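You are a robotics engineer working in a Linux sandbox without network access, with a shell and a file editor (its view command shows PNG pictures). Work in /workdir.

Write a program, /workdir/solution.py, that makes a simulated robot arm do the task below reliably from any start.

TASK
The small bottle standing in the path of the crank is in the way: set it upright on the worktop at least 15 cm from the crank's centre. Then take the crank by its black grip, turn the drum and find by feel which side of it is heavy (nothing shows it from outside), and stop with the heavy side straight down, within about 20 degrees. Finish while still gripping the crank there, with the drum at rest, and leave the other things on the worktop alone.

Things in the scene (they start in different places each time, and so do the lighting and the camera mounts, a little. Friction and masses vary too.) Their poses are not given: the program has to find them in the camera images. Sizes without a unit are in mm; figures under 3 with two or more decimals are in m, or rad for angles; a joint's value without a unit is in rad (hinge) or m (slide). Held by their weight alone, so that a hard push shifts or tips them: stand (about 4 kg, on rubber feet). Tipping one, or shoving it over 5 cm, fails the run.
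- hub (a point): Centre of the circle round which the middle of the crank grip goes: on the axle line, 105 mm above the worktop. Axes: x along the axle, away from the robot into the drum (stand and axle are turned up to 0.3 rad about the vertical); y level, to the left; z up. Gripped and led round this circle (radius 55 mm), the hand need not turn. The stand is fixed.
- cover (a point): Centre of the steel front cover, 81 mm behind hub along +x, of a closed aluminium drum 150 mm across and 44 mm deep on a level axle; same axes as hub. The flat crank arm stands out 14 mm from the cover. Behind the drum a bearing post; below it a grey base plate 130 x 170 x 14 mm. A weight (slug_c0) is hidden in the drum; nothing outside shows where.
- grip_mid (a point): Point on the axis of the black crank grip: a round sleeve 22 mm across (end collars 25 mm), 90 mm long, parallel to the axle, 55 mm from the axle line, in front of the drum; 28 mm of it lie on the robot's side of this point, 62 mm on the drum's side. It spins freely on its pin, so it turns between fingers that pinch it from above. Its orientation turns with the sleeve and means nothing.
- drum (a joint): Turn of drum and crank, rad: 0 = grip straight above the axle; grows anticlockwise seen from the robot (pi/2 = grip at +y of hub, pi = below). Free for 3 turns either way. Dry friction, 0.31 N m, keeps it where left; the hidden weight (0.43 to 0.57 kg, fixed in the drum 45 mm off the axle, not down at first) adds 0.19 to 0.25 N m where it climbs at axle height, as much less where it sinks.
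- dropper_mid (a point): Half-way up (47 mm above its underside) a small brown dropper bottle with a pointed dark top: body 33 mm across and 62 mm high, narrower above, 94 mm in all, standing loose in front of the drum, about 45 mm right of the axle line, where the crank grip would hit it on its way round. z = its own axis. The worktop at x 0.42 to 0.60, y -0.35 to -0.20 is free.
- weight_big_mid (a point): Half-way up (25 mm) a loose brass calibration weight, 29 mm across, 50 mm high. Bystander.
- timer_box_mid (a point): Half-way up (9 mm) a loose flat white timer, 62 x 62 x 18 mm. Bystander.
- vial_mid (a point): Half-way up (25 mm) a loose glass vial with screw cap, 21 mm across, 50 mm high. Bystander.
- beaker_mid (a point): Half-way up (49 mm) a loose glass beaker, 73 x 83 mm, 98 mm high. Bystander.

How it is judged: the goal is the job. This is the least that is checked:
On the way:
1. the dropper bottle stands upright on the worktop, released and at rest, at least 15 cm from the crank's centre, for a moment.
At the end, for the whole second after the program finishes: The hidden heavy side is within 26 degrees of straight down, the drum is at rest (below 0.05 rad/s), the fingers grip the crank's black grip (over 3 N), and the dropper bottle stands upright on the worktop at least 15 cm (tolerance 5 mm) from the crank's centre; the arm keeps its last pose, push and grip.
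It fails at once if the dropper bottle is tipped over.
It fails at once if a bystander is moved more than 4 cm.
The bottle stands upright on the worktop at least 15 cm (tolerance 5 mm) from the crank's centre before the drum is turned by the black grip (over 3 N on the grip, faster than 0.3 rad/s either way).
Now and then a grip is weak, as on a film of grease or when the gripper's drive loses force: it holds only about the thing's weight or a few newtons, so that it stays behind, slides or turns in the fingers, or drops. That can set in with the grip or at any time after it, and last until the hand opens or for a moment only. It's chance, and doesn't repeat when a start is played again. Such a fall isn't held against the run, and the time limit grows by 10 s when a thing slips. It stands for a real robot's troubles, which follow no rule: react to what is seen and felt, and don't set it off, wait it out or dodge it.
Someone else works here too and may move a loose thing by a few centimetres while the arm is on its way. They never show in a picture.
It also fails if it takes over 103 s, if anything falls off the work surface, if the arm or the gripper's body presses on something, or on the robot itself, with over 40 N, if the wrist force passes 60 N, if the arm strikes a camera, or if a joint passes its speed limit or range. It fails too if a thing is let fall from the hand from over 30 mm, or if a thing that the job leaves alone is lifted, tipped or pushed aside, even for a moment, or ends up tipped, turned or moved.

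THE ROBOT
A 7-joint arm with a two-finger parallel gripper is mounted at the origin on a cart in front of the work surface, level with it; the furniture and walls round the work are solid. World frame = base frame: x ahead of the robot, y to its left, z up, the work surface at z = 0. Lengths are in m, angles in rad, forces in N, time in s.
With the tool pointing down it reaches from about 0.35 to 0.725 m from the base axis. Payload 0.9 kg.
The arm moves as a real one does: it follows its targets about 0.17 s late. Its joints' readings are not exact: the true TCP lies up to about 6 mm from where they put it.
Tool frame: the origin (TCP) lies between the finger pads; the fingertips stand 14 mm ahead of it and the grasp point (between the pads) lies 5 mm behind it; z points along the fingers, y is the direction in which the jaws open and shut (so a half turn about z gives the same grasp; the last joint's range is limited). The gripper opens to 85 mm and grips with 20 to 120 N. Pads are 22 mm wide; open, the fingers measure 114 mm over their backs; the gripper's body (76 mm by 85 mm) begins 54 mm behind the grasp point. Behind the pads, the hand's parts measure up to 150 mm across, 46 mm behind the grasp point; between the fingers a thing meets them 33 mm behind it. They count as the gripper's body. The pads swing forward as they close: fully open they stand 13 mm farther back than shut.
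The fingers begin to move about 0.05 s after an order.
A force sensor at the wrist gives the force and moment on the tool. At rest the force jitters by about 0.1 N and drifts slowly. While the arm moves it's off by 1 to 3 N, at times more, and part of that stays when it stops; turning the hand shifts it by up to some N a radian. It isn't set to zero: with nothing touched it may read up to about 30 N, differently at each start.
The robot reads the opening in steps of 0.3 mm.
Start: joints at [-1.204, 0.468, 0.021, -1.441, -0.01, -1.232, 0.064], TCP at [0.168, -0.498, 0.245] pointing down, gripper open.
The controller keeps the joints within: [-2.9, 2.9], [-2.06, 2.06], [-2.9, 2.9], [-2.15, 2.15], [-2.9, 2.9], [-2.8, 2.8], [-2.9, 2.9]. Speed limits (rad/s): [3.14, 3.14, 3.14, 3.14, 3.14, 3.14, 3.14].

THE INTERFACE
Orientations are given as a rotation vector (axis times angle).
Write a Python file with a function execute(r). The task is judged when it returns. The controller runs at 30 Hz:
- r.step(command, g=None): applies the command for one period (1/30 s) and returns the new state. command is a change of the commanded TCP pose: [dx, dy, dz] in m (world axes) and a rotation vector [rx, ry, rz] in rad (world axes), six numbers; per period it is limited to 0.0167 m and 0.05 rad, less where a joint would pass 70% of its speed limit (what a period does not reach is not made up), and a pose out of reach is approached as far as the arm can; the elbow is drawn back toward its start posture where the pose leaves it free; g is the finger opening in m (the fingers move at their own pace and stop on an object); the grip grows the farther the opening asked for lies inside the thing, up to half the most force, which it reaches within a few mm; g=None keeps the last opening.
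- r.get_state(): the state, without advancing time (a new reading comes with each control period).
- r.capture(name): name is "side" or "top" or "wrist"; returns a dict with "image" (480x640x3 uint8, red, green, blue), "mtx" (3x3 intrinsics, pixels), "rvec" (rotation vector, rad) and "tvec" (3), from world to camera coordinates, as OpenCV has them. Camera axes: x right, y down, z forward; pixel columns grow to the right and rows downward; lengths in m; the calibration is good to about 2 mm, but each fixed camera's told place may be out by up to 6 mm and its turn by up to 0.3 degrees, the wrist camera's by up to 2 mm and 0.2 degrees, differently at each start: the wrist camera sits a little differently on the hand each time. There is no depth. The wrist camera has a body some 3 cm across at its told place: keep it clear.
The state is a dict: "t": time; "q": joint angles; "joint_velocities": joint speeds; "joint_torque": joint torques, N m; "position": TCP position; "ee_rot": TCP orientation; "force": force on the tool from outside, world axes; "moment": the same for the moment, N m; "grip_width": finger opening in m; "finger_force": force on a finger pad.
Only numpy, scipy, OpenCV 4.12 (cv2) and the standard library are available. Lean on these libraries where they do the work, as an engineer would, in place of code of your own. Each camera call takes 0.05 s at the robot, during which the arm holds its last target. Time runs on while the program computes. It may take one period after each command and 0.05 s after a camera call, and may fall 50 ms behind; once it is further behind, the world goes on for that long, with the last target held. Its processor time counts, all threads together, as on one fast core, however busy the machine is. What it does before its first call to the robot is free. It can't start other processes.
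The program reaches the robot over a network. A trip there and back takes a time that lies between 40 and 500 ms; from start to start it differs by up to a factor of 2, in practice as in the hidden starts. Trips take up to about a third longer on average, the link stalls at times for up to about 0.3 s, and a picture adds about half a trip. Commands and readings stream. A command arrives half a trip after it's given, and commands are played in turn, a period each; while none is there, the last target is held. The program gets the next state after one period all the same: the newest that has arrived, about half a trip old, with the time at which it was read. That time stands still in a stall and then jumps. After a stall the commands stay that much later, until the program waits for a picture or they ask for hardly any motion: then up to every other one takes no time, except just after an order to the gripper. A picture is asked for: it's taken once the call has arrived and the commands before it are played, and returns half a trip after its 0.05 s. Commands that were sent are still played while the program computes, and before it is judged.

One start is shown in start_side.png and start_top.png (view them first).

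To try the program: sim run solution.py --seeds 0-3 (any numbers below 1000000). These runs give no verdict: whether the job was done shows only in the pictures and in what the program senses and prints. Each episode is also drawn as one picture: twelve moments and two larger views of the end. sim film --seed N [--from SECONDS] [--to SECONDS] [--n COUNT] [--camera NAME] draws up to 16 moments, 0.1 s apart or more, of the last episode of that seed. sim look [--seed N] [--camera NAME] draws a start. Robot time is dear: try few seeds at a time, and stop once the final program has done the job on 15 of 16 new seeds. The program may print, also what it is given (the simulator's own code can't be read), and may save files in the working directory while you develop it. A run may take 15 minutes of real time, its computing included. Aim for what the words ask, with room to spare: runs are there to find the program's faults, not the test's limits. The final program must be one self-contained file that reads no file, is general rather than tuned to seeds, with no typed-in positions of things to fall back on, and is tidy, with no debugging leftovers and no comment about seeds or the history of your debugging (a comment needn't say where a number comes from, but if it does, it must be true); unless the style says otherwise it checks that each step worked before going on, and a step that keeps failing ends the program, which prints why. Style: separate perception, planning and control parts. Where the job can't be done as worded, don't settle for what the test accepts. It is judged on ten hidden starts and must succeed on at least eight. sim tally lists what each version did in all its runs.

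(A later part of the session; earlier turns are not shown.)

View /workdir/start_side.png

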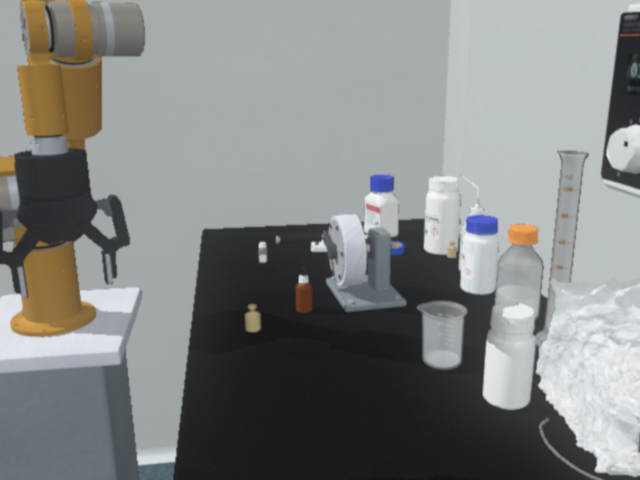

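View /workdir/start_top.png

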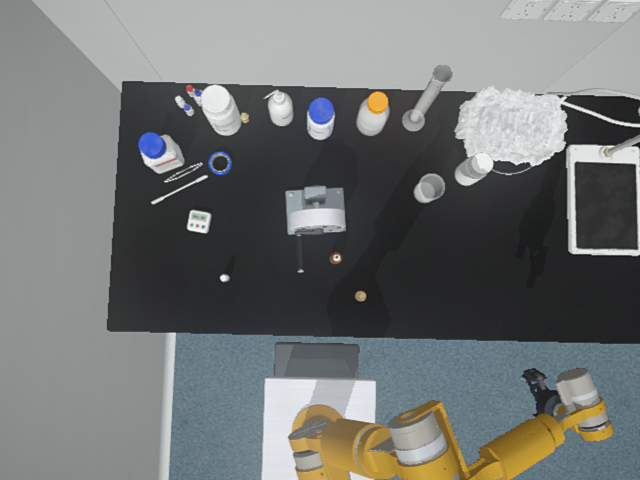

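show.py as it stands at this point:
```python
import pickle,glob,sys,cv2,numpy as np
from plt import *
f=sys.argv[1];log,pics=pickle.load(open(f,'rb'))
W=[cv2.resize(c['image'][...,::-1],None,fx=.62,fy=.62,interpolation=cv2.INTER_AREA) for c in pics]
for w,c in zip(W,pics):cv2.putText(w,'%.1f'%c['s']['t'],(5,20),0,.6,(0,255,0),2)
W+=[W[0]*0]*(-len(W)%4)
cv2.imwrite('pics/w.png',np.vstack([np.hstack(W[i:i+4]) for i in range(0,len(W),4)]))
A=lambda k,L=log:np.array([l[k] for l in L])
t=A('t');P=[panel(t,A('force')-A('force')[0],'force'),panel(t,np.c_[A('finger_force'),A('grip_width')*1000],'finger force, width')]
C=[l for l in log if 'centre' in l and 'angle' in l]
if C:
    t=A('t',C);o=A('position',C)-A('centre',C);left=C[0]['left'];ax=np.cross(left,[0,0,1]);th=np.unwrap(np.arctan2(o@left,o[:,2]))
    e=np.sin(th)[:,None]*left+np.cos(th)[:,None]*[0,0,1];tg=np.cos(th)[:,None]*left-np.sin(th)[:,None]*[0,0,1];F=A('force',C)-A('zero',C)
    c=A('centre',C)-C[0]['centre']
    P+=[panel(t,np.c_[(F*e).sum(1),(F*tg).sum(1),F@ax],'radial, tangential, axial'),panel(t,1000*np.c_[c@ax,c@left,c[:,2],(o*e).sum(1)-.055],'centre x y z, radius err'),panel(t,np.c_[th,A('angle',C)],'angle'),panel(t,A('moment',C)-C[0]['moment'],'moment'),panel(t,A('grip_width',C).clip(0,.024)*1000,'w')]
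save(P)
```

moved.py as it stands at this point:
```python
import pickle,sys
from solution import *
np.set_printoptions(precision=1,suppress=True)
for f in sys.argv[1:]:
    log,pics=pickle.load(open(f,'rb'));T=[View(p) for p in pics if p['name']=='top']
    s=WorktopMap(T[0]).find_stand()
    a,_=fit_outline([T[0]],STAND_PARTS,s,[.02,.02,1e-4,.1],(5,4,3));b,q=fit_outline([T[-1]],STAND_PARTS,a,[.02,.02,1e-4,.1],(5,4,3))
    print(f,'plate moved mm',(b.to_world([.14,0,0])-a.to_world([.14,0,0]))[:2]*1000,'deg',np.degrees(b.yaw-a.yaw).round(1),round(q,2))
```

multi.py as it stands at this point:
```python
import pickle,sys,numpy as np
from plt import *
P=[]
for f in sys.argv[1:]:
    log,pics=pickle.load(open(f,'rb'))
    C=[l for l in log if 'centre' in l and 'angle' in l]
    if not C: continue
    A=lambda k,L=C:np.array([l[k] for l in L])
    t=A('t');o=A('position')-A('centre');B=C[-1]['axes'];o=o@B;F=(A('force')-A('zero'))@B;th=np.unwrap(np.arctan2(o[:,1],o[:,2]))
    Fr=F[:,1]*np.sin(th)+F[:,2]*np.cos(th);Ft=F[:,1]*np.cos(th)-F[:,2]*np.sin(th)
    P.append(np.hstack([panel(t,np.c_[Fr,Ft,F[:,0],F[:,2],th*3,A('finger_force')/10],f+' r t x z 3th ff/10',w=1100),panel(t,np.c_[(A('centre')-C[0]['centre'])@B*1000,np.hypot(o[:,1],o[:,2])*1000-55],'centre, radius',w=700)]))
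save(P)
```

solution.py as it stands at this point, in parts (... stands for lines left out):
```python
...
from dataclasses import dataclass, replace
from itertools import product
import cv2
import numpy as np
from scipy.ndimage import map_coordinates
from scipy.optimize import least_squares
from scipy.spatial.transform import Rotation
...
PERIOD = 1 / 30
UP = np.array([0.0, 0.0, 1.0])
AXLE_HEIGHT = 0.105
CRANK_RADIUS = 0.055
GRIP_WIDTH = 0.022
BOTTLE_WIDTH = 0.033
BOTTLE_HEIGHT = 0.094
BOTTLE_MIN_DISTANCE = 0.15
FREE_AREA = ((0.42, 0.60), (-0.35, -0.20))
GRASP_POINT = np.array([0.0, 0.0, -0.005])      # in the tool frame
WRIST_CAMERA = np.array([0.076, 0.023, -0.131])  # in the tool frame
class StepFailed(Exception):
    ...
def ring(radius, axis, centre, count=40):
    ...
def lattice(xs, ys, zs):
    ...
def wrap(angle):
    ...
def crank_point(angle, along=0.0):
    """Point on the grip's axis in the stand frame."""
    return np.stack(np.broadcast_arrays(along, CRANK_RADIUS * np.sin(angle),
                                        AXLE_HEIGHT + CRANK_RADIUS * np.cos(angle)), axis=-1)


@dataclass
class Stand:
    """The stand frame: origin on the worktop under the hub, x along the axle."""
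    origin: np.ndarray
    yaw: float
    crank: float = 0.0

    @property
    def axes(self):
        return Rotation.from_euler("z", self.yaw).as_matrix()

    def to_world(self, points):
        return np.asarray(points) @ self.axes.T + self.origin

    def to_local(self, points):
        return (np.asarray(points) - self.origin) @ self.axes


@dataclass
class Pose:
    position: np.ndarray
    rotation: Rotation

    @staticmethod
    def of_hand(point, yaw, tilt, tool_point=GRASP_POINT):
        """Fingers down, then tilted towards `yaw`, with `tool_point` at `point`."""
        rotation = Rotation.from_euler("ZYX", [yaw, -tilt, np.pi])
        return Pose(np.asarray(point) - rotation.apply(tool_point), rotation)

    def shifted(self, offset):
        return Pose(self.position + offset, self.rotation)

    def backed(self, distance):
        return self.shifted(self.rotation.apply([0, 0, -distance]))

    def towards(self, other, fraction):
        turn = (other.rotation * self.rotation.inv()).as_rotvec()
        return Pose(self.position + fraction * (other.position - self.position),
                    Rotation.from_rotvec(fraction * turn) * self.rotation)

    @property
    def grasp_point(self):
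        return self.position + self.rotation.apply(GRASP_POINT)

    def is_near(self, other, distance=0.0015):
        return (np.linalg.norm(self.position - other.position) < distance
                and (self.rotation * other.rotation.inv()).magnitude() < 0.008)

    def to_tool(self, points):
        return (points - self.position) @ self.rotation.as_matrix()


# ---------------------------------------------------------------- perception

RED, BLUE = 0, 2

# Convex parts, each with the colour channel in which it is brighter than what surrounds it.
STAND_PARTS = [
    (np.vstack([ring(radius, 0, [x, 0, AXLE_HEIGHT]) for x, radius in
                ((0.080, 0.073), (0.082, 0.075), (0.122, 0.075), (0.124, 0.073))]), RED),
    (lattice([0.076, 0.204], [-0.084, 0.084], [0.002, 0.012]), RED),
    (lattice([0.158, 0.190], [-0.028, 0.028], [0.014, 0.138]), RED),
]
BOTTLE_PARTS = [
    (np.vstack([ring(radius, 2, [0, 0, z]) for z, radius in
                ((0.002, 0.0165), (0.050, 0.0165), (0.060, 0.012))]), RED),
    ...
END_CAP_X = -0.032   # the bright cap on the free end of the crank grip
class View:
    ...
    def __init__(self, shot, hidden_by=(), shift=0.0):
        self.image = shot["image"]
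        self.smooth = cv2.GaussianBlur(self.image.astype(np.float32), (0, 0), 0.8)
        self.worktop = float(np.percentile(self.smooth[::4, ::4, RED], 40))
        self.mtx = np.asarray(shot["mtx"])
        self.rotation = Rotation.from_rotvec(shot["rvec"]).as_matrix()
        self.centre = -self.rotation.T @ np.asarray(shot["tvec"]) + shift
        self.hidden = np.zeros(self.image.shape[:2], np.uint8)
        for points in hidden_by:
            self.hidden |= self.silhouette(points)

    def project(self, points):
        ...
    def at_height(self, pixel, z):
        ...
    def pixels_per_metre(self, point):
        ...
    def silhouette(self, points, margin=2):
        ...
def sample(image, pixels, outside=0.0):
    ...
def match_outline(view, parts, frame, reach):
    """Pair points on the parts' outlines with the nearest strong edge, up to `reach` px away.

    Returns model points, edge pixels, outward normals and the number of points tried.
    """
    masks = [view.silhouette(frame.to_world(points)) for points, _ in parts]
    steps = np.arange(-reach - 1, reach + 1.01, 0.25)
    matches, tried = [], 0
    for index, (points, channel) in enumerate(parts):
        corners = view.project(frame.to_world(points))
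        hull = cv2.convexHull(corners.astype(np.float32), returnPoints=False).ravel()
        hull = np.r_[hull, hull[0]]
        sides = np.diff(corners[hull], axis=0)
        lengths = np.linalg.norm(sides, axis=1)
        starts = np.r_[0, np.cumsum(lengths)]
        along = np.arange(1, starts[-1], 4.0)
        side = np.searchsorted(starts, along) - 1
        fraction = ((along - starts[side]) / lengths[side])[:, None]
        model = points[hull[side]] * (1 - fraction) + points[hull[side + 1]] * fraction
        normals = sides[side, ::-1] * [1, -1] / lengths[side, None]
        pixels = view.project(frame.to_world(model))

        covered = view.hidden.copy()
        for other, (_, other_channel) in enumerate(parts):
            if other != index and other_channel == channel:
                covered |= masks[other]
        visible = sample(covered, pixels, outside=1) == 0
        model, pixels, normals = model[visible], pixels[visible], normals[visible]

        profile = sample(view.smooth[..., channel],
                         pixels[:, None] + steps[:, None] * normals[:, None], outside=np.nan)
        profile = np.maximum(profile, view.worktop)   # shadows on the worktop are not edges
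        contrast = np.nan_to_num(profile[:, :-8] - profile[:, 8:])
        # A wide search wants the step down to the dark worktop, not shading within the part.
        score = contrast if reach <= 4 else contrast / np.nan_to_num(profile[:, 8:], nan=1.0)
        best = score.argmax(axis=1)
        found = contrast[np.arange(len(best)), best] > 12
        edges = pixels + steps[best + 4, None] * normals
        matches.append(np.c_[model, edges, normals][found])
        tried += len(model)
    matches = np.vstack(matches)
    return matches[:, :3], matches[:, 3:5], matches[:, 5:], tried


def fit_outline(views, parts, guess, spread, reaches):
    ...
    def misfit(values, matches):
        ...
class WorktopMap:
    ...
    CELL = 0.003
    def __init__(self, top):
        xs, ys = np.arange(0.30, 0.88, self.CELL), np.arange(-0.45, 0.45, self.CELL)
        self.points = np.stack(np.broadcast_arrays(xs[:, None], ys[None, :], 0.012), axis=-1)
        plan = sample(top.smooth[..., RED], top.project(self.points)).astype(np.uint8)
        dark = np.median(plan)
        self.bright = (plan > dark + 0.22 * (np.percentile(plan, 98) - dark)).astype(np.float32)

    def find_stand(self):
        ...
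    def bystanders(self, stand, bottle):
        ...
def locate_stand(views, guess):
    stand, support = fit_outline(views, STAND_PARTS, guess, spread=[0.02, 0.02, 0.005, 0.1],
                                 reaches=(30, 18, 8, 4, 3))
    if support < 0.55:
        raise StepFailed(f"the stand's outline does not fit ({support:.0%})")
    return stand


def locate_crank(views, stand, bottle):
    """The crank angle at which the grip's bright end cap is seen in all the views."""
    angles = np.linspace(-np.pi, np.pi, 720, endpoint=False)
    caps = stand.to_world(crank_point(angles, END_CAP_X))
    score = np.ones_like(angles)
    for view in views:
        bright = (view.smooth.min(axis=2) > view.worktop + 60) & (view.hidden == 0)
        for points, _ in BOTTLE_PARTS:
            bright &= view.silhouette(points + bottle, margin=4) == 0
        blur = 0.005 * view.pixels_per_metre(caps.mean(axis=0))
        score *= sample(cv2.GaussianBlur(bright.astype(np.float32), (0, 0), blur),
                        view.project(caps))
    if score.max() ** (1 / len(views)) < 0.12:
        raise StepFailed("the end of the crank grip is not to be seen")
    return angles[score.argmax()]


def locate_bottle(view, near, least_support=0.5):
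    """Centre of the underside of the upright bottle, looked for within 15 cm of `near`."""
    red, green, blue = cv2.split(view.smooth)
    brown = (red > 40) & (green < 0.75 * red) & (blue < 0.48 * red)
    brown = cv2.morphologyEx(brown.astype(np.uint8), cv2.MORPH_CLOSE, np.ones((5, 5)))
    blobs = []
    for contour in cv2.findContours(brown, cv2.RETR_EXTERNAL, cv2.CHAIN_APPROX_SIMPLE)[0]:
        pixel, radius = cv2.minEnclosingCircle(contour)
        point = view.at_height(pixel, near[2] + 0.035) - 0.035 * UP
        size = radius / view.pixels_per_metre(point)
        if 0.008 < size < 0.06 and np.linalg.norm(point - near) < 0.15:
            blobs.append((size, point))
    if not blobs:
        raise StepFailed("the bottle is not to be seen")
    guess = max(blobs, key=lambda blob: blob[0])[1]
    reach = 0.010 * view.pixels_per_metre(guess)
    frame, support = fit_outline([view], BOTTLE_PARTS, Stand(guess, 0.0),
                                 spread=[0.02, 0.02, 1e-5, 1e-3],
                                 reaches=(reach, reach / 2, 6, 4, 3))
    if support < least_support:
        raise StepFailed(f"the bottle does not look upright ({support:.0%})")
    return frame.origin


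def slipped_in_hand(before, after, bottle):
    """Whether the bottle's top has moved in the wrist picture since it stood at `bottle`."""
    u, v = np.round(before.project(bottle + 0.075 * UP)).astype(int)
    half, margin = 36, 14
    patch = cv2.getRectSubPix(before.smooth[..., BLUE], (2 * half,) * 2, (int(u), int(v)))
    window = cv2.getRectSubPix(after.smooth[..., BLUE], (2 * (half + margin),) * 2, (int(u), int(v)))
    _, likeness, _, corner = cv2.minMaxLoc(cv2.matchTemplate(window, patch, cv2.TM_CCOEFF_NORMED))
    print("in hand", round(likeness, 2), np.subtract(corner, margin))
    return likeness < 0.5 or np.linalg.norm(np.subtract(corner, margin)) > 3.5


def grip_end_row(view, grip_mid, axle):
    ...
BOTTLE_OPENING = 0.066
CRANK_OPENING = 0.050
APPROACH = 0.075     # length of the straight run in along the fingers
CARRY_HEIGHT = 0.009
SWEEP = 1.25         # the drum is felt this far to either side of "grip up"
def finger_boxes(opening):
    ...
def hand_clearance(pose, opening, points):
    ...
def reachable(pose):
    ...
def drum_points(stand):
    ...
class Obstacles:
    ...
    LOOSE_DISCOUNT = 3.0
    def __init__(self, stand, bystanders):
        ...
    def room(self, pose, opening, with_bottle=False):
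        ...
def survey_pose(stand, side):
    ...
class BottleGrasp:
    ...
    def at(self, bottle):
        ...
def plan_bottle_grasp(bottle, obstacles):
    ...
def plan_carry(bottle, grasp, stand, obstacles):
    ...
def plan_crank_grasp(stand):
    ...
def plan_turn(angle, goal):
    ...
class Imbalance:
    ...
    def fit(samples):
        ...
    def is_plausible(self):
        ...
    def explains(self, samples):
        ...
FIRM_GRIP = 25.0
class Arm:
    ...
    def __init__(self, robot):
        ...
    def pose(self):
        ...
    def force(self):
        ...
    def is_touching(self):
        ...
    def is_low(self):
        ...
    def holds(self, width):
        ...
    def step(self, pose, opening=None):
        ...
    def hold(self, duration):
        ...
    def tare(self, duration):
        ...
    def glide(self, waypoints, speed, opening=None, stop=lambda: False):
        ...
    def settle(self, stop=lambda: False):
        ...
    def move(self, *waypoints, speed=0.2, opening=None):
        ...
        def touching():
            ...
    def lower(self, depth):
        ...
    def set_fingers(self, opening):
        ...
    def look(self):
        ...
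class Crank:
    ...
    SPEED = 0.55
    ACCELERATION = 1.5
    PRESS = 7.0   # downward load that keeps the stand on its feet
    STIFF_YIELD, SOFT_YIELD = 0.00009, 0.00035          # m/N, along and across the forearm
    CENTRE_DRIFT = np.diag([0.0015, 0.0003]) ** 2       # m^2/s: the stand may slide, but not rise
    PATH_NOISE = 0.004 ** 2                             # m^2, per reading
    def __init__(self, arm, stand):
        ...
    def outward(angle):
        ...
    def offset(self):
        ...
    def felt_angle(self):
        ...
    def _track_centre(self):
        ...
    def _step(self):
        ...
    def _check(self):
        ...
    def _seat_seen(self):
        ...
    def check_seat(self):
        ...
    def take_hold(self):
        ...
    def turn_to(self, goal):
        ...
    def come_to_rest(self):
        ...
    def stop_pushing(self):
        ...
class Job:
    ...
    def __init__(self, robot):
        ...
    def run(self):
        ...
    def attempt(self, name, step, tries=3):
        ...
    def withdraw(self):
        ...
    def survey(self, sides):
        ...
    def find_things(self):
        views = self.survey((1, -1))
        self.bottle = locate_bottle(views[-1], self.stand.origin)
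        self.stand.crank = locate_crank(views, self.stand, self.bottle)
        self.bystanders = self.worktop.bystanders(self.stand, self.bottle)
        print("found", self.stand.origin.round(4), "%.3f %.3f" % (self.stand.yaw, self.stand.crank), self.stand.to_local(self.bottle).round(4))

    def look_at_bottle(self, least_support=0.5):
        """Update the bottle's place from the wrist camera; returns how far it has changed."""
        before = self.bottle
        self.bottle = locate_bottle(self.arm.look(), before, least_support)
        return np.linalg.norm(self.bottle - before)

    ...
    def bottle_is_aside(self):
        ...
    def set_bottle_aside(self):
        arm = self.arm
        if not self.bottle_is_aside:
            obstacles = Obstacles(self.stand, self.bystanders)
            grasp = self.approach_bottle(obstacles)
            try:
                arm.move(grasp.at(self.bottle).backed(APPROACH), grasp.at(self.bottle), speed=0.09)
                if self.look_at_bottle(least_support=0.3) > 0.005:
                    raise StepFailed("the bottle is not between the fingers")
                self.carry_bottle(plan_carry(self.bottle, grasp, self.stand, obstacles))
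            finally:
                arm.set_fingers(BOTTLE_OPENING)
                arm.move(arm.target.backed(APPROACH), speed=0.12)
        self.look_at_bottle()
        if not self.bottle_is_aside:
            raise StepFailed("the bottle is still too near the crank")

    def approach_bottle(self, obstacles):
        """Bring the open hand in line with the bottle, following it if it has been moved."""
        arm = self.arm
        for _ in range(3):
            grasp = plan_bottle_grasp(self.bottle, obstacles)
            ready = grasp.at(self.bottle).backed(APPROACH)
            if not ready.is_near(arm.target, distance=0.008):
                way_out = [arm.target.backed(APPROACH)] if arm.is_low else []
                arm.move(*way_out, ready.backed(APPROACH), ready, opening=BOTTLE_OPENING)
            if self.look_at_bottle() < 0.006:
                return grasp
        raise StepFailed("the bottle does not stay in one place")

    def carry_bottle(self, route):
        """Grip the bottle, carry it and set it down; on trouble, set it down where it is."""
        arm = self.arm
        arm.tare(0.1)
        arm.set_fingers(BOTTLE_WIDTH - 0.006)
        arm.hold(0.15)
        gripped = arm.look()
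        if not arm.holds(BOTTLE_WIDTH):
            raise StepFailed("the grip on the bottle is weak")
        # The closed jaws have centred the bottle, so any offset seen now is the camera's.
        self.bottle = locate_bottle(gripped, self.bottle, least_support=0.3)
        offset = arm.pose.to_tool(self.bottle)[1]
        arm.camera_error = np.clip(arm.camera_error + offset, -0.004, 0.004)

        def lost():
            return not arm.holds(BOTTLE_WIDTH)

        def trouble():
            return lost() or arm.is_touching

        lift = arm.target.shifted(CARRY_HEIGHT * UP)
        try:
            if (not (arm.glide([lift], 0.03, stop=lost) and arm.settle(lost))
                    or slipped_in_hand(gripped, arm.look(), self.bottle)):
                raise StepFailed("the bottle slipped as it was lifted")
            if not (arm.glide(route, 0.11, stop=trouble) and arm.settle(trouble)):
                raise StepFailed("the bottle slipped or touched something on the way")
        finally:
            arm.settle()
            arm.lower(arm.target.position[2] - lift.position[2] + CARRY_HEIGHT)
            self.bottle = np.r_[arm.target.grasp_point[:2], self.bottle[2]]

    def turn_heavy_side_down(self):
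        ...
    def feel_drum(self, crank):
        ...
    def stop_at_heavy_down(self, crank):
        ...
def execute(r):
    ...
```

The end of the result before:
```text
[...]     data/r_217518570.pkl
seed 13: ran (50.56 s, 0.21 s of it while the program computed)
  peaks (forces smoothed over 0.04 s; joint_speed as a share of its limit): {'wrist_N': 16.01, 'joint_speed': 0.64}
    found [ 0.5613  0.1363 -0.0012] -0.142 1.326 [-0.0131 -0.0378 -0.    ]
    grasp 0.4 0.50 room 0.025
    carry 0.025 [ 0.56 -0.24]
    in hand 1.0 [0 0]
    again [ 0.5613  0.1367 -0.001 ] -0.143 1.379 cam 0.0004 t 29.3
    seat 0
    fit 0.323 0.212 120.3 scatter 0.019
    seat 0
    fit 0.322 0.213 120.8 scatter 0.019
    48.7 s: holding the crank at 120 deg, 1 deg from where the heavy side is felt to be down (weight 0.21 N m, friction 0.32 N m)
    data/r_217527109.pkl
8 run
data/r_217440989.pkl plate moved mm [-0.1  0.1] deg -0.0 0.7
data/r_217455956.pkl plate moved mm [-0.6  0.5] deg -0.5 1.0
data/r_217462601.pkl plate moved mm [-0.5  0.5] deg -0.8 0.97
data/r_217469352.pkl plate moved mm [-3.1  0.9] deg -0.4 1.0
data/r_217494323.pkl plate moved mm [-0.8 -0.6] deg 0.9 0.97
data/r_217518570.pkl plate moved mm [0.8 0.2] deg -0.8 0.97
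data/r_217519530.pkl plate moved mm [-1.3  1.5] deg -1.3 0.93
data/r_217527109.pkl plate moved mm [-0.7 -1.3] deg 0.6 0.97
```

```bash
cd /workdir; python3 show.py data/r_217440989.pkl
```

View /workdir/pics/w.png

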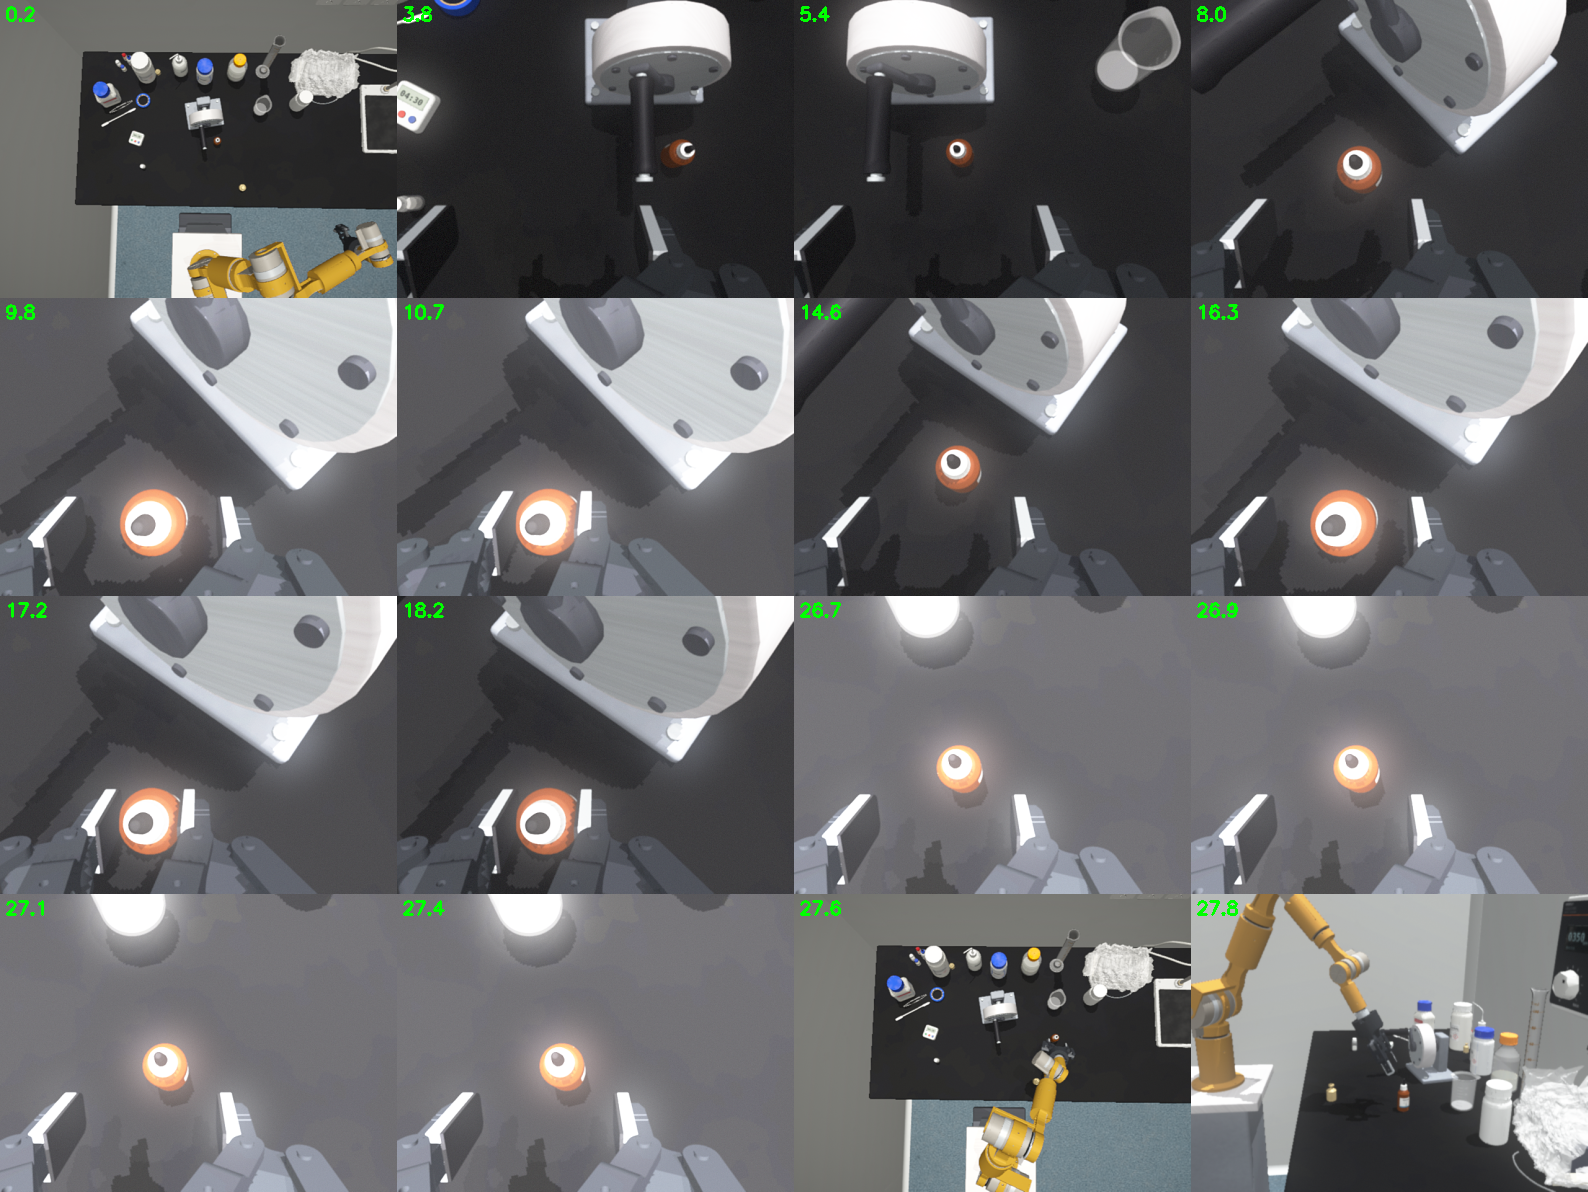

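```bash
cd /workdir; python3 - <<'E'
s=open('solution.py').read()
a=s.index("def locate_bottle(");b=s.index("def slipped_in_hand(")
s=s[:a]+'''def locate_bottle(view, near, least_support=0.5):
    """Centre of the underside of the upright bottle, looked for within 12 cm of `near`."""
    red, green, blue = cv2.split(view.smooth)
    warmth = red - blue   # differences outlast the glare that pales the brown to orange
    brown = (warmth > 25) & (warmth > 0.35 * warmth.max()) & (red - green > 0.38 * warmth)
    brown = cv2.morphologyEx(brown.astype(np.uint8), cv2.MORPH_CLOSE, np.ones((7, 7)))
    guesses = []
    for contour in cv2.findContours(brown, cv2.RETR_EXTERNAL, cv2.CHAIN_APPROX_SIMPLE)[0]:
        pixel, radius = cv2.minEnclosingCircle(contour)
        point = view.at_height(pixel, near[2] + 0.04) - 0.04 * UP
        if 0.008 < radius / view.pixels_per_metre(point) < 0.06 and np.linalg.norm(point - near) < 0.12:
            guesses.append(point)
    guesses.sort(key=lambda point: np.linalg.norm(point - near))
    reach = 0.008 * view.pixels_per_metre(near)
    fits = [fit_outline([view], BOTTLE_PARTS, Stand(guess, 0.0), spread=[0.02, 0.02, 1e-5, 1e-3],
                        reaches=(reach, reach / 2, 4, 3)) for guess in guesses[:2] + [near]]
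    frame, support = max(fits, key=lambda fit: fit[1])
    global SUP; SUP = support
    if support < least_support:
        raise StepFailed(f"no upright bottle is to be seen (outline fits {support:.0%})")
    return frame.origin


'''+s[b:]
s=s.replace('''        bright = (view.smooth.min(axis=2) > view.worktop + 60) & (view.hidden == 0)
        for points, _ in BOTTLE_PARTS:
            bright &= view.silhouette(points + bottle, margin=4) == 0
''','''        white = (view.smooth.min(axis=2) - view.worktop) * (view.hidden == 0)
        for points, _ in BOTTLE_PARTS:
            white *= view.silhouette(points + bottle, margin=4) == 0
        bright = white > np.clip(0.45 * sample(white, view.project(caps)).max(), 20, 70)
''')
open('solution.py','w').write(s)
E
cat > reg.py <<'E'
import pickle,glob,sys,time
import solution as S
from solution import *
np.set_printoptions(precision=1,suppress=True,linewidth=200)
def mk(p,mode):
    p=dict(p);im=p['image'].astype(np.float32)
    if mode=='glare': im=im*1.35;im=im+.5*cv2.GaussianBlur(np.maximum(im-180,0),(0,0),14)
    if mode=='dim': im=im*.5+np.random.randn(*im.shape)*3
    p['image']=im.clip(0,255).astype(np.uint8)
    if p['name']!='wrist':return View(p)
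    pose=Pose(p['s']['position'],Rotation.from_rotvec(p['s']['ee_rot']))
    return View(p,[pose.position+pose.rotation.apply(lattice(*b.T)) for b in finger_boxes(p['s']['grip_width'])])
for f in sorted(glob.glob('data/r_*'))[int(sys.argv[1]):]:
    log,pics=pickle.load(open(f,'rb'));ref=None
    for mode in('','glare','dim'):
        try:
            s0=WorktopMap(mk(pics[0],mode)).find_stand();V=[mk(p,mode) for p in pics[1:3]];s=locate_stand(V,s0)
            sup=fit_outline(V,STAND_PARTS,s,[.02,.02,.005,.1],(3,))[1]
            b=locate_bottle(V[1],s.origin);su=[S.SUP];c=locate_crank(V,s,b);B=[b]
            for p in pics[3:]:
                if p['name']!='wrist' or p['s']['position'][2]>.2:break
                if p['s']['finger_force']>10 and p['s']['position'][2]>z+.004:continue
                z=p['s']['position'][2];near=np.r_[p['s']['position'][:2],b[2]] if np.linalg.norm(p['s']['position'][:2]-b[:2])>.1 else b
                b=locate_bottle(mk(p,mode),near,0);B.append(b);su.append(S.SUP)
            cur=np.r_[s.origin*1e3,np.degrees([s.yaw,c])];B=np.array(B)
            if ref is None: ref=cur;rB=B;print(f[-13:-4],'coarse err',(s0.origin-s.origin)[:2]*1e3,end=' ')
            else: print('   ',mode,cur-ref,'bottle dev %.1f'%(np.abs(B-rB).max()*1e3),end=' ')
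            print('stand %.2f'%sup,'bottle',(np.array(su)*100).astype(int))
        except StepFailed as e: print(f,mode,e)
E
OMP_NUM_THREADS=1 python3 reg.py -15
```

```text
217053619 coarse err [16.7  7. ] stand 0.82 bottle [ 94  86  62  60 100]
    glare [-0.   0.2  0.3 -0.  -0.5] bottle dev 0.3 stand 0.84 bottle [98 94 52 56 93]
    dim [-0.1 -0.   0.1  0.   0. ] bottle dev 0.1 stand 0.80 bottle [89 85 62 63 97]
217065482 coarse err [1.5 4.9] stand 0.87 bottle [82 91 73 80 91]
    glare [-0.1 -0.   0.6  0.  -1. ] bottle dev 0.6 stand 0.88 bottle [96 97 76 78 96]
    dim [ 0.1 -0.1 -0.   0.  -1.5] bottle dev 0.0 stand 0.87 bottle [68 91 69 80 93]
217094161 coarse err [10.  -6.7] stand 0.89 bottle [89 80 65 63 84]
    glare [-0.1  0.1  0.5 -0.   0. ] bottle dev 0.5 stand 0.90 bottle [96 83 65 61 85]
    dim [-0.  -0.1  0.   0.   0. ] bottle dev 0.0 stand 0.86 bottle [85 80 67 63 85]
217381402 coarse err [5.2 4.6] stand 0.73 bottle [73 91 73 78 91]
    glare [-0.1  0.4  0.5 -0.1 -0.5] bottle dev 0.5 stand 0.75 bottle [84 95 78 78 93]
    dim [ 0.2  0.1 -0.1 -0.   0. ] bottle dev 0.1 stand 0.72 bottle [73 92 69 80 92]
217381428 coarse err [10.  -6.7] stand 0.89 bottle [89 79 67 64 83]
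    glare [-0.1  0.1  0.5 -0.1  0. ] bottle dev 0.5 stand 0.89 bottle [96 84 66 61 86]
    dim [-0.  -0.1  0.   0.1  0.5] bottle dev 0.1 stand 0.86 bottle [87 82 67 64 83]
217385186 coarse err [16.6  6.9] stand 0.83 bottle [ 91  86  59  64 100]
    glare [-0.1  0.1  0.4 -0.  -0.5] bottle dev 0.4 stand 0.85 bottle [96 93 54 55 93]
    dim [-0.1 -0.   0.1  0.   0. ] bottle dev 0.1 stand 0.82 bottle [ 85  88  64  61 100]
217385543 coarse err [1.5 4.9] stand 0.87 bottle [82 92 73 80 90]
    glare [-0.1 -0.   0.6  0.  -1. ] bottle dev 0.6 stand 0.88 bottle [96 97 75 79 99]
    dim [ 0.  0. -0. -0. -2.] bottle dev 0.1 stand 0.86 bottle [68 91 71 78 90]
217440989 coarse err [16.4  1.8] stand 0.87 bottle [ 74  79  73  77  81  78  79  98  97 100 100]
    glare [-0.1  0.1  0.5 -0.   0. ] bottle dev 0.5 stand 0.89 bottle [94 84 57 58 87 66 59 47 46 47 46]
    dim [-0.  -0.1  0.   0.   0. ] bottle dev 0.2 stand 0.83 bottle [ 65  65  72  74  75  78  78 100  98 100  97]
217455956 coarse err [11.7 -1.6] stand 0.90 bottle [79 88 73 78 90]
    glare [-0.   0.1  0.4 -0.  -0.5] bottle dev 0.4 stand 0.89 bottle [96 88 74 80 94]
    dim [ 0.  -0.1 -0.   0.   0. ] bottle dev 0.1 stand 0.90 bottle [74 83 74 78 90]
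217462601 coarse err [11.2 -0.1] stand 0.82 bottle [82 86 65 79 94]
    glare [-0.   0.1  0.4 -0.   0.5] bottle dev 0.4 stand 0.85 bottle [94 93 63 76 98]
    dim [-0.1 -0.   0.   0.  -1. ] bottle dev 0.2 stand 0.82 bottle [73 88 64 78 94]
217469352 coarse err [ 9.3 -0.3] stand 0.78 bottle [77 85 73 79 83 74 78 87]
    glare [-0.   0.1  0.4 -0.1 -0.5] bottle dev 0.4 stand 0.77 bottle [86 92 76 81 88 76 81 93]
    dim [ 0.   0.1 -0.  -0.1  0. ] bottle dev 0.1 stand 0.74 bottle [72 85 73 76 84 71 77 91]
217494323 coarse err [ 9.8 -3.3] stand 0.91 bottle [91 94 78 81 96]
    glare [-0.   0.1  0.4 -0.   0. ] bottle dev 0.4 stand 0.91 bottle [100  98  80  84  82]
    dim [ 0.1 -0.  -0.   0.   0. ] bottle dev 0.0 stand 0.89 bottle [91 94 78 81 98]
217518570 coarse err [8.9 5.3] stand 0.86 bottle [63 78 67 64 96]
    glare [-0.1 -0.1  0.3  0.   0.5] bottle dev 11.3 stand 0.87 bottle [87 87 75 61  8]
    dim [-0.  -0.1  0.   0.   0.5] bottle dev 0.1 stand 0.86 bottle [ 63  79  66  68 100]
217519530 coarse err [ 0.6 -1.8] stand 0.81 bottle [100  87  71  59  83]
    glare [-0.8 -0.5  0.3  0.4 -1.5] bottle dev 0.3 stand 0.88 bottle [100  90  58  55  96]
    dim [-0.1 -0.2 -0.   0.1  0.5] bottle dev 0.1 stand 0.82 bottle [100  85  71  58  85]
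217527109 coarse err [14.4  6. ] stand 0.91 bottle [89 94 78 80 94]
    glare [-0.1  0.   0.4 -0.   0. ] bottle dev 0.4 stand 0.93 bottle [ 94 100  79  81  95]
    dim [-0.1  0.   0.1  0.   0. ] bottle dev 0.1 stand 0.90 bottle [91 96 77 80 93]
```

```bash
cd /workdir; python3 - <<'E'
s=open('solution.py').read()
s=s.replace("RED, BLUE = 0, 2\n","RED, BLUE, WARM = range(3)   # the layers of a View\n").replace("each with the colour channel in","each with the layer in")
s=s.replace("(0.060, 0.012))]), RED)","(0.060, 0.012))]), WARM)")
s=s.replace('''        self.image = shot["image"]
        self.smooth = cv2.GaussianBlur(self.image.astype(np.float32), (0, 0), 0.8)
        self.worktop = float(np.percentile(self.smooth[::4, ::4, RED], 40))
''','''        self.image = cv2.GaussianBlur(shot["image"].astype(np.float32), (0, 0), 0.8)
        red, _, blue = cv2.split(self.image)
        self.layers = [red, blue, red - 0.5 * blue]
        self.worktop = [np.percentile(layer[::4, ::4], 40) for layer in self.layers]
''')
s=s.replace("view.smooth[..., channel]","view.layers[layer]").replace("other_channel","other_layer").replace("(points, channel)","(points, layer)").replace("== channel:","== layer:").replace("np.maximum(profile, view.worktop)","np.maximum(profile, view.worktop[layer])")
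s=s.replace("top.smooth[..., RED]","top.layers[RED]").replace("view.smooth.min(axis=2) - view.worktop)","view.image.min(axis=2) - view.worktop[RED])").replace("before.smooth[..., BLUE]","before.layers[BLUE]").replace("after.smooth[..., BLUE]","after.layers[BLUE]").replace("view.smooth","view.image")
s=s.replace("support < 0.55","support < 0.45")
s=s.replace("near, least_support=0.5):","near):").replace("support < least_support","support < 0.4").replace("look_at_bottle(self, least_support=0.5)","look_at_bottle(self)").replace("before, least_support)","before)").replace("look_at_bottle(least_support=0.3)","look_at_bottle()").replace(", least_support=0.3)",")")
open('solution.py','w').write(s)
E
sed -i 's/,near,0)/,near)/' reg.py; OMP_NUM_THREADS=1 python3 reg.py -12
```

```text
217381402 coarse err [5.2 4.6] stand 0.73 bottle [78 90 74 77 93]
    glare [-0.1  0.4  0.5 -0.1 -0.5] bottle dev 0.5 stand 0.75 bottle [91 96 71 76 95]
    dim [ 0.2 -0.  -0.1 -0.   0. ] bottle dev 0.1 stand 0.72 bottle [77 92 73 73 93]
217381428 coarse err [10.  -6.7] stand 0.89 bottle [98 81 69 62 83]
    glare [-0.1  0.1  0.5 -0.1  0. ] bottle dev 0.5 stand 0.89 bottle [100  83  64  53  82]
    dim [-0.  -0.1 -0.   0.1  0.5] bottle dev 0.0 stand 0.87 bottle [100  82  69  62  82]
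217385186 coarse err [16.6  6.9] stand 0.83 bottle [ 94  87  58  67 100]
    glare [-0.1  0.1  0.4 -0.  -0.5] bottle dev 0.4 stand 0.85 bottle [98 93 61 62 97]
    dim [-0.1  0.   0.1  0.   0. ] bottle dev 0.1 stand 0.82 bottle [ 96  88  62  64 100]
217385543 coarse err [1.5 4.9] stand 0.87 bottle [92 91 73 80 91]
    glare [-0.1 -0.   0.6  0.  -1. ] bottle dev 0.6 stand 0.88 bottle [94 97 76 79 99]
    dim [ 0.1 -0.  -0.1  0.  -1.5] bottle dev 0.1 stand 0.86 bottle [85 91 74 80 90]
217440989 coarse err [16.4  1.8] stand 0.87 bottle [84 79 78 73 82 76 79 98 97 97 97]
    glare [-0.1  0.1  0.5 -0.   0. ] bottle dev 0.5 stand 0.89 bottle [98 83 47 53 87 58 58 51 48 48 46]
    dim [-0.  0.  0. -0.  0.] bottle dev 0.1 stand 0.83 bottle [72 68 78 73 77 77 78 96 97 98 95]
217455956 coarse err [11.7 -1.6] stand 0.90 bottle [89 86 77 80 89]
    glare [-0.   0.1  0.4 -0.  -0.5] bottle dev 0.4 stand 0.89 bottle [96 91 76 80 94]
    dim [ 0. -0. -0.  0.  0.] bottle dev 0.1 stand 0.89 bottle [89 87 77 80 89]
217462601 coarse err [11.2 -0.1] stand 0.82 bottle [85 87 63 74 91]
    glare [-0.   0.1  0.4 -0.   0.5] bottle dev 0.4 stand 0.85 bottle [91 93 57 77 97]
    dim [-0.2 -0.   0.   0.  -1. ] bottle dev 0.1 stand 0.81 bottle [78 87 63 75 91]
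217469352 coarse err [ 9.3 -0.3] stand 0.78 bottle [91 86 76 80 86 76 80 87]
    glare [-0.   0.1  0.4 -0.1 -0.5] bottle dev 0.4 stand 0.77 bottle [96 94 77 82 90 76 82 93]
    dim [ 0. -0. -0. -0.  0.] bottle dev 0.1 stand 0.74 bottle [79 86 77 80 84 76 81 86]
217494323 coarse err [ 9.8 -3.3] stand 0.91 bottle [100  93  78  81  99]
    glare [-0.   0.1  0.4 -0.   0. ] bottle dev 0.4 stand 0.91 bottle [100  97  80  84  82]
    dim [ 0.  -0.1 -0.   0.   0. ] bottle dev 0.0 stand 0.88 bottle [100  94  78  82  98]
217518570 coarse err [8.9 5.3] stand 0.86 bottle [78 79 67 68 92]
data/r_217518570.pkl glare no upright bottle is to be seen (outline fits 9%)
    dim [-0.   0.   0.1  0.   0. ] bottle dev 0.2 stand 0.85 bottle [78 78 67 75 92]
217519530 coarse err [ 0.6 -1.8] stand 0.81 bottle [100  89  72  59  86]
    glare [-0.8 -0.5  0.3  0.4 -1.5] bottle dev 0.3 stand 0.88 bottle [100  90  62  60  94]
    dim [-0.3 -0.2  0.   0.1  0.5] bottle dev 0.0 stand 0.82 bottle [100  89  72  61  87]
217527109 coarse err [14.4  6. ] stand 0.91 bottle [100  93  78  80  94]
    glare [-0.1  0.   0.4 -0.   0. ] bottle dev 0.4 stand 0.93 bottle [100  97  79  81  97]
    dim [-0.   0.1  0.  -0.  -0.5] bottle dev 0.0 stand 0.88 bottle [100  95  78  78  96]
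```

```bash
cd /workdir; cat > an15.py <<'E'
import pickle,glob,cv2,numpy as np
W=[]
for f in sorted(glob.glob('data/r_*'))[-12:]:
    log,pics=pickle.load(open(f,'rb'));p=[p for p in pics if p['name']=='wrist' and p['s']['position'][1]<-.2][0];W.append(cv2.resize(p['image'][...,::-1],None,fx=.6,fy=.6));print(f,np.median(p['image']))
cv2.imwrite('pics/m.png',np.vstack([np.hstack(W[i:i+4]) for i in(0,4,8)]))
E
python3 an15.py
```

View /workdir/pics/m.png

```text
data/r_217381402.pkl 89.0
data/r_217381428.pkl 112.0
data/r_217385186.pkl 120.0
data/r_217385543.pkl 82.0
data/r_217440989.pkl 118.0
data/r_217455956.pkl 75.0
data/r_217462601.pkl 81.0
data/r_217469352.pkl 79.0
data/r_217494323.pkl 110.0
data/r_217518570.pkl 128.0
data/r_217519530.pkl 75.0
data/r_217527109.pkl 84.0
```

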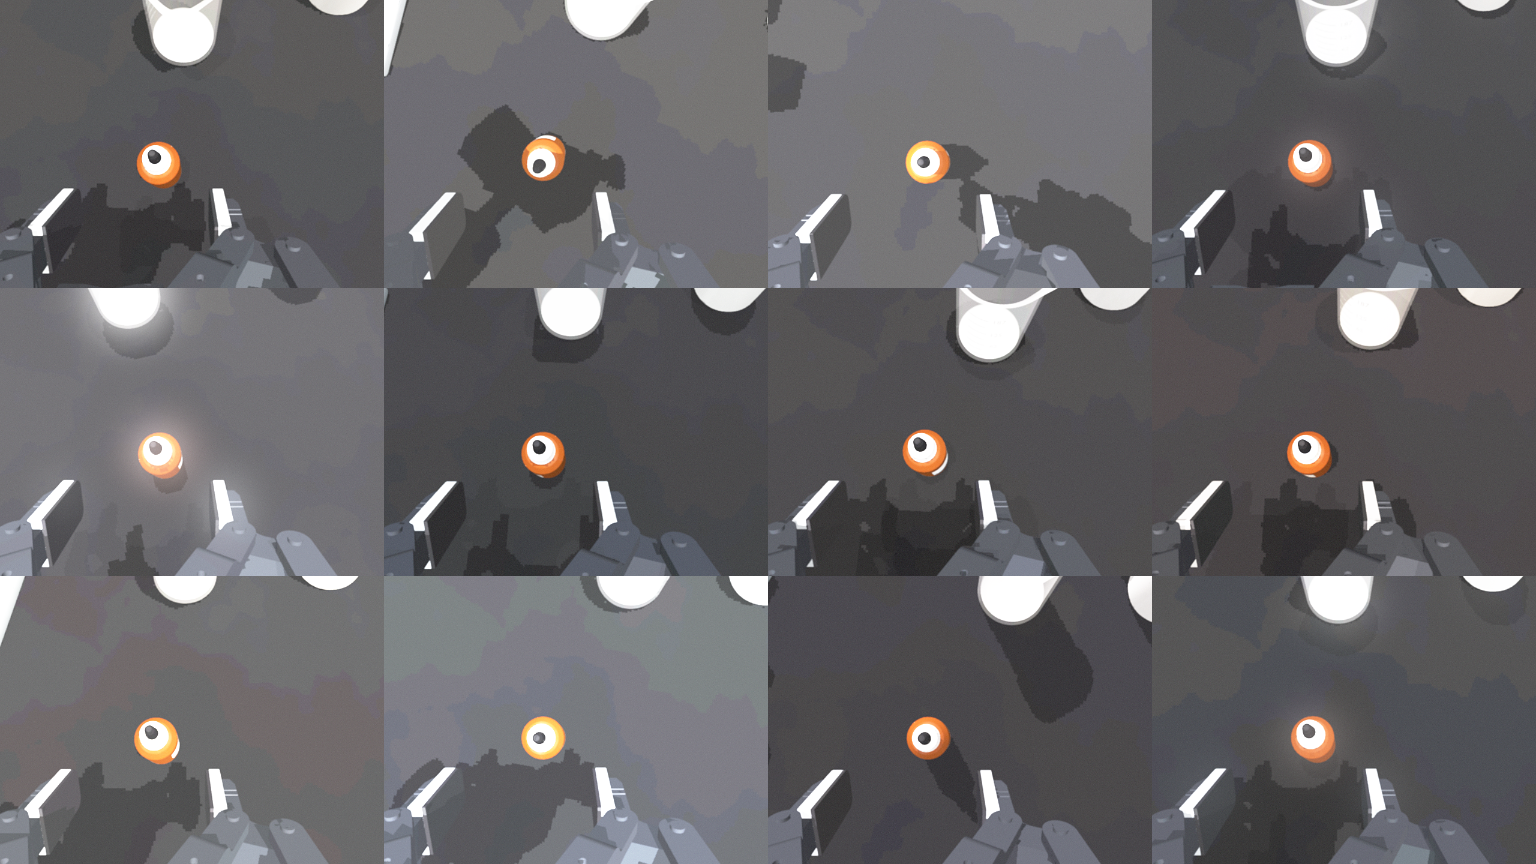

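```bash
cd /workdir; python3 - <<'E'
s=open('solution.py').read()
s=s.replace("    brown = (warmth > 25) & (warmth > 0.35 * warmth.max()) & (red - green > 0.38 * warmth)\n","    reddish = (red - green > 0.38 * warmth) | (red > 245)\n    brown = reddish & (warmth > max(25, 0.35 * warmth.max()))\n")
open('solution.py','w').write(s)
E
cat > inj.txt <<'E'

_job_execute = execute
def execute(r):
    class Faulty:
        on = False; done = False; t0 = None; g = None; last = None
        def fake(s, st):
            st = dict(st)
            if s.on and HIDE and st['grip_width'] > SLACK - .004: st['finger_force'] = 60.
            s.last = st; return st
        def get_state(s): return s.fake(r.get_state())
        def capture(s, n): return r.capture(n)
        def step(s, c, g=None):
            if g is not None: s.g = g
            st = s.last
            held = st is not None and st['finger_force'] > 30 and abs(st['grip_width'] - SLACK) < .004
            if held and s.t0 is None: s.t0 = st['t']
            if not s.done and not s.on and held and WHEN(st, st['t'] - s.t0):
                s.on = True; s.t1 = st['t']; print('INJECT', st['t'])
            if s.on and (s.g > SLACK + .005 or st['t'] > s.t1 + LAST):
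                s.on = False; s.done = True; g = s.g; print('INJECT over', st['t'])
            return s.fake(r.step(c, SLACK if s.on else g))
    _job_execute(Faulty())
E
t(){ (cat solution.py inj.txt wrap.txt; echo "$2") > dev$1.py; sim run dev$1.py --seeds $3 | grep -v "drawn\|printed" | cut -c1-150 > out$1.txt; }
t A "SLACK=.0328;HIDE=1;LAST=99;WHEN=lambda s,t:s['position'][1]<0.04 and t>2" 1
t B "SLACK=.0219;HIDE=1;LAST=99;WHEN=lambda s,t:t>.3" 3
t C "SLACK=.0219;HIDE=1;LAST=99;WHEN=lambda s,t:t>13" 2
t D "SLACK=.0219;HIDE=0;LAST=99;WHEN=lambda s,t:s['position'][2]<.065" 11
cat out[A-D].txt; python3 moved.py $(ls -tr data/r_*|tail -4); python3 multi.py $(ls -tr data/r_*|tail -3)
```

View /workdir/pics/m.png

```text
seed 1: ran (56.65 s, 0.22 s of it while the program computed)
  peaks (forces smoothed over 0.04 s; joint_speed as a share of its limit): {'wrist_N': 11.76, 'joint_speed': 0.54}
    found [ 0.5304  0.112  -0.0017] 0.275 0.986 [-0.0073 -0.0448 -0.    ]
    grasp 0.8 0.50 room 0.028
    carry 0.031 [ 0.56 -0.24]
    in hand 1.0 [0 0]
    16.2 s, trying to set the bottle aside: the bottle slipped or touched something on the way
    grasp 0.6 0.50 room 0.022
    carry 0.030 [ 0.56 -0.24]
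    in hand 1.0 [0 0]
    INJECT 22.9667
    INJECT over 28.625
    again [ 0.5312  0.11   -0.0016] 0.276 0.995 cam -0.0021 t 35.2
    seat 0
    fit 0.314 0.238 -14.1 scatter 0.020
    seat 0
    fit 0.314 0.239 -13.8 scatter 0.018
    54.8 s: holding the crank at -12 deg, 2 deg from where the heavy side is felt to be down (weight 0.24 N m, friction 0.31 N m)
    data/r_217736384.pkl
1 run
seed 3: ran (66.99 s, 0.54 s of it while the program computed)
  peaks (forces smoothed over 0.04 s; joint_speed as a share of its limit): {'wrist_N': 19.84, 'joint_speed': 0.37}
    found [4.891e-01 1.100e-03 1.000e-04] 0.054 1.134 [-0.0116 -0.0448 -0.    ]
    grasp 0.8 0.20 room 0.020
    carry 0.022 [ 0.56 -0.24]
    in hand 1.0 [0 0]
    again [4.893e-01 4.000e-04 6.000e-04] 0.051 1.143 cam -0.0009 t 25.0
    INJECT 30.2667
    seat -21
    40.7 s, trying to turn the heavy side down: the crank grip has slid in the fingers
    INJECT over 40.7167
    again [0.4889 0.0048 0.0007] 0.029 0.846 cam -0.0009 t 45.3
    seat 0
    fit 0.317 0.214 -34.1 scatter 0.018
    seat 0
    fit 0.316 0.218 -33.3 scatter 0.022
    65.0 s: holding the crank at -34 deg, 1 deg from where the heavy side is felt to be down (weight 0.22 N m, friction 0.32 N m)
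    data/r_217804997.pkl
1 run
seed 2: ran (65.64 s, 0.36 s of it while the program computed)
  peaks (forces smoothed over 0.04 s; joint_speed as a share of its limit): {'wrist_N': 14.71, 'joint_speed': 0.55}
    found [ 0.5088  0.0438 -0.0026] -0.249 0.768 [-0.0028 -0.0413  0.    ]
    grasp 0.6 0.35 room 0.025
    carry 0.024 [ 0.51 -0.24]
    in hand 1.0 [0 0]
    again [ 0.5092  0.0434 -0.0023] -0.254 0.759 cam -0.0006 t 25.4
    seat 0
    fit 0.320 0.234 -162.7 scatter 0.024
    INJECT 43.5333
    seat -30
    51.3 s, trying to turn the heavy side down: the crank grip has slid in the fingers
    INJECT over 51.2833
    again [ 0.5093  0.0542 -0.002 ] -0.308 -2.217 cam -0.0006 t 55.8
    seat -1
    fit 0.319 0.234 -162.8 scatter 0.016
    63.8 s: holding the crank at -160 deg, 2 deg from where the heavy side is felt to be down (weight 0.23 N m, friction 0.32 N m)
    data/r_217876146.pkl
1 run
seed 11: ran (74.76 s, 0.28 s of it while the program computed)
  peaks (forces smoothed over 0.04 s; joint_speed as a share of its limit): {'wrist_N': 17.5, 'joint_speed': 0.61}
    found [ 0.4977  0.0853 -0.0028] -0.289 1.457 [-0.0115 -0.0389  0.    ]
    grasp 0.6 0.35 room 0.030
    carry 0.024 [ 0.56 -0.24]
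    in hand 1.0 [0 0]
    again [ 0.4979  0.0851 -0.0027] -0.292 1.475 cam -0.0002 t 30.7
    39.1 s, trying to turn the heavy side down: the hand is lifting the stand
    again [ 0.4974  0.0845 -0.0029] -0.286 -0.122 cam -0.0002 t 43.4
    seat -1
    fit 0.328 0.225 -155.7 scatter 0.022
    INJECT 59.975
    60.2 s, trying to turn the heavy side down: the hold on the crank grip is weak or lost
    INJECT over 60.25
    again [ 0.498   0.0845 -0.0024] -0.288 -2.382 cam -0.0002 t 65.3
    seat -1
    72.8 s: holding the crank at -154 deg, 2 deg from where the heavy side is felt to be down (weight 0.22 N m, friction 0.33 N m)
    data/r_217961730.pkl
1 run
data/r_217736384.pkl plate moved mm [-1.  0.] deg -0.4 0.76
data/r_217804997.pkl plate moved mm [-0.4  1.5] deg -1.2 1.0
data/r_217876146.pkl plate moved mm [-1.8  3.6] deg -2.7 0.97
data/r_217961730.pkl plate moved mm [-0.3  0.3] deg -0.4 0.97
```

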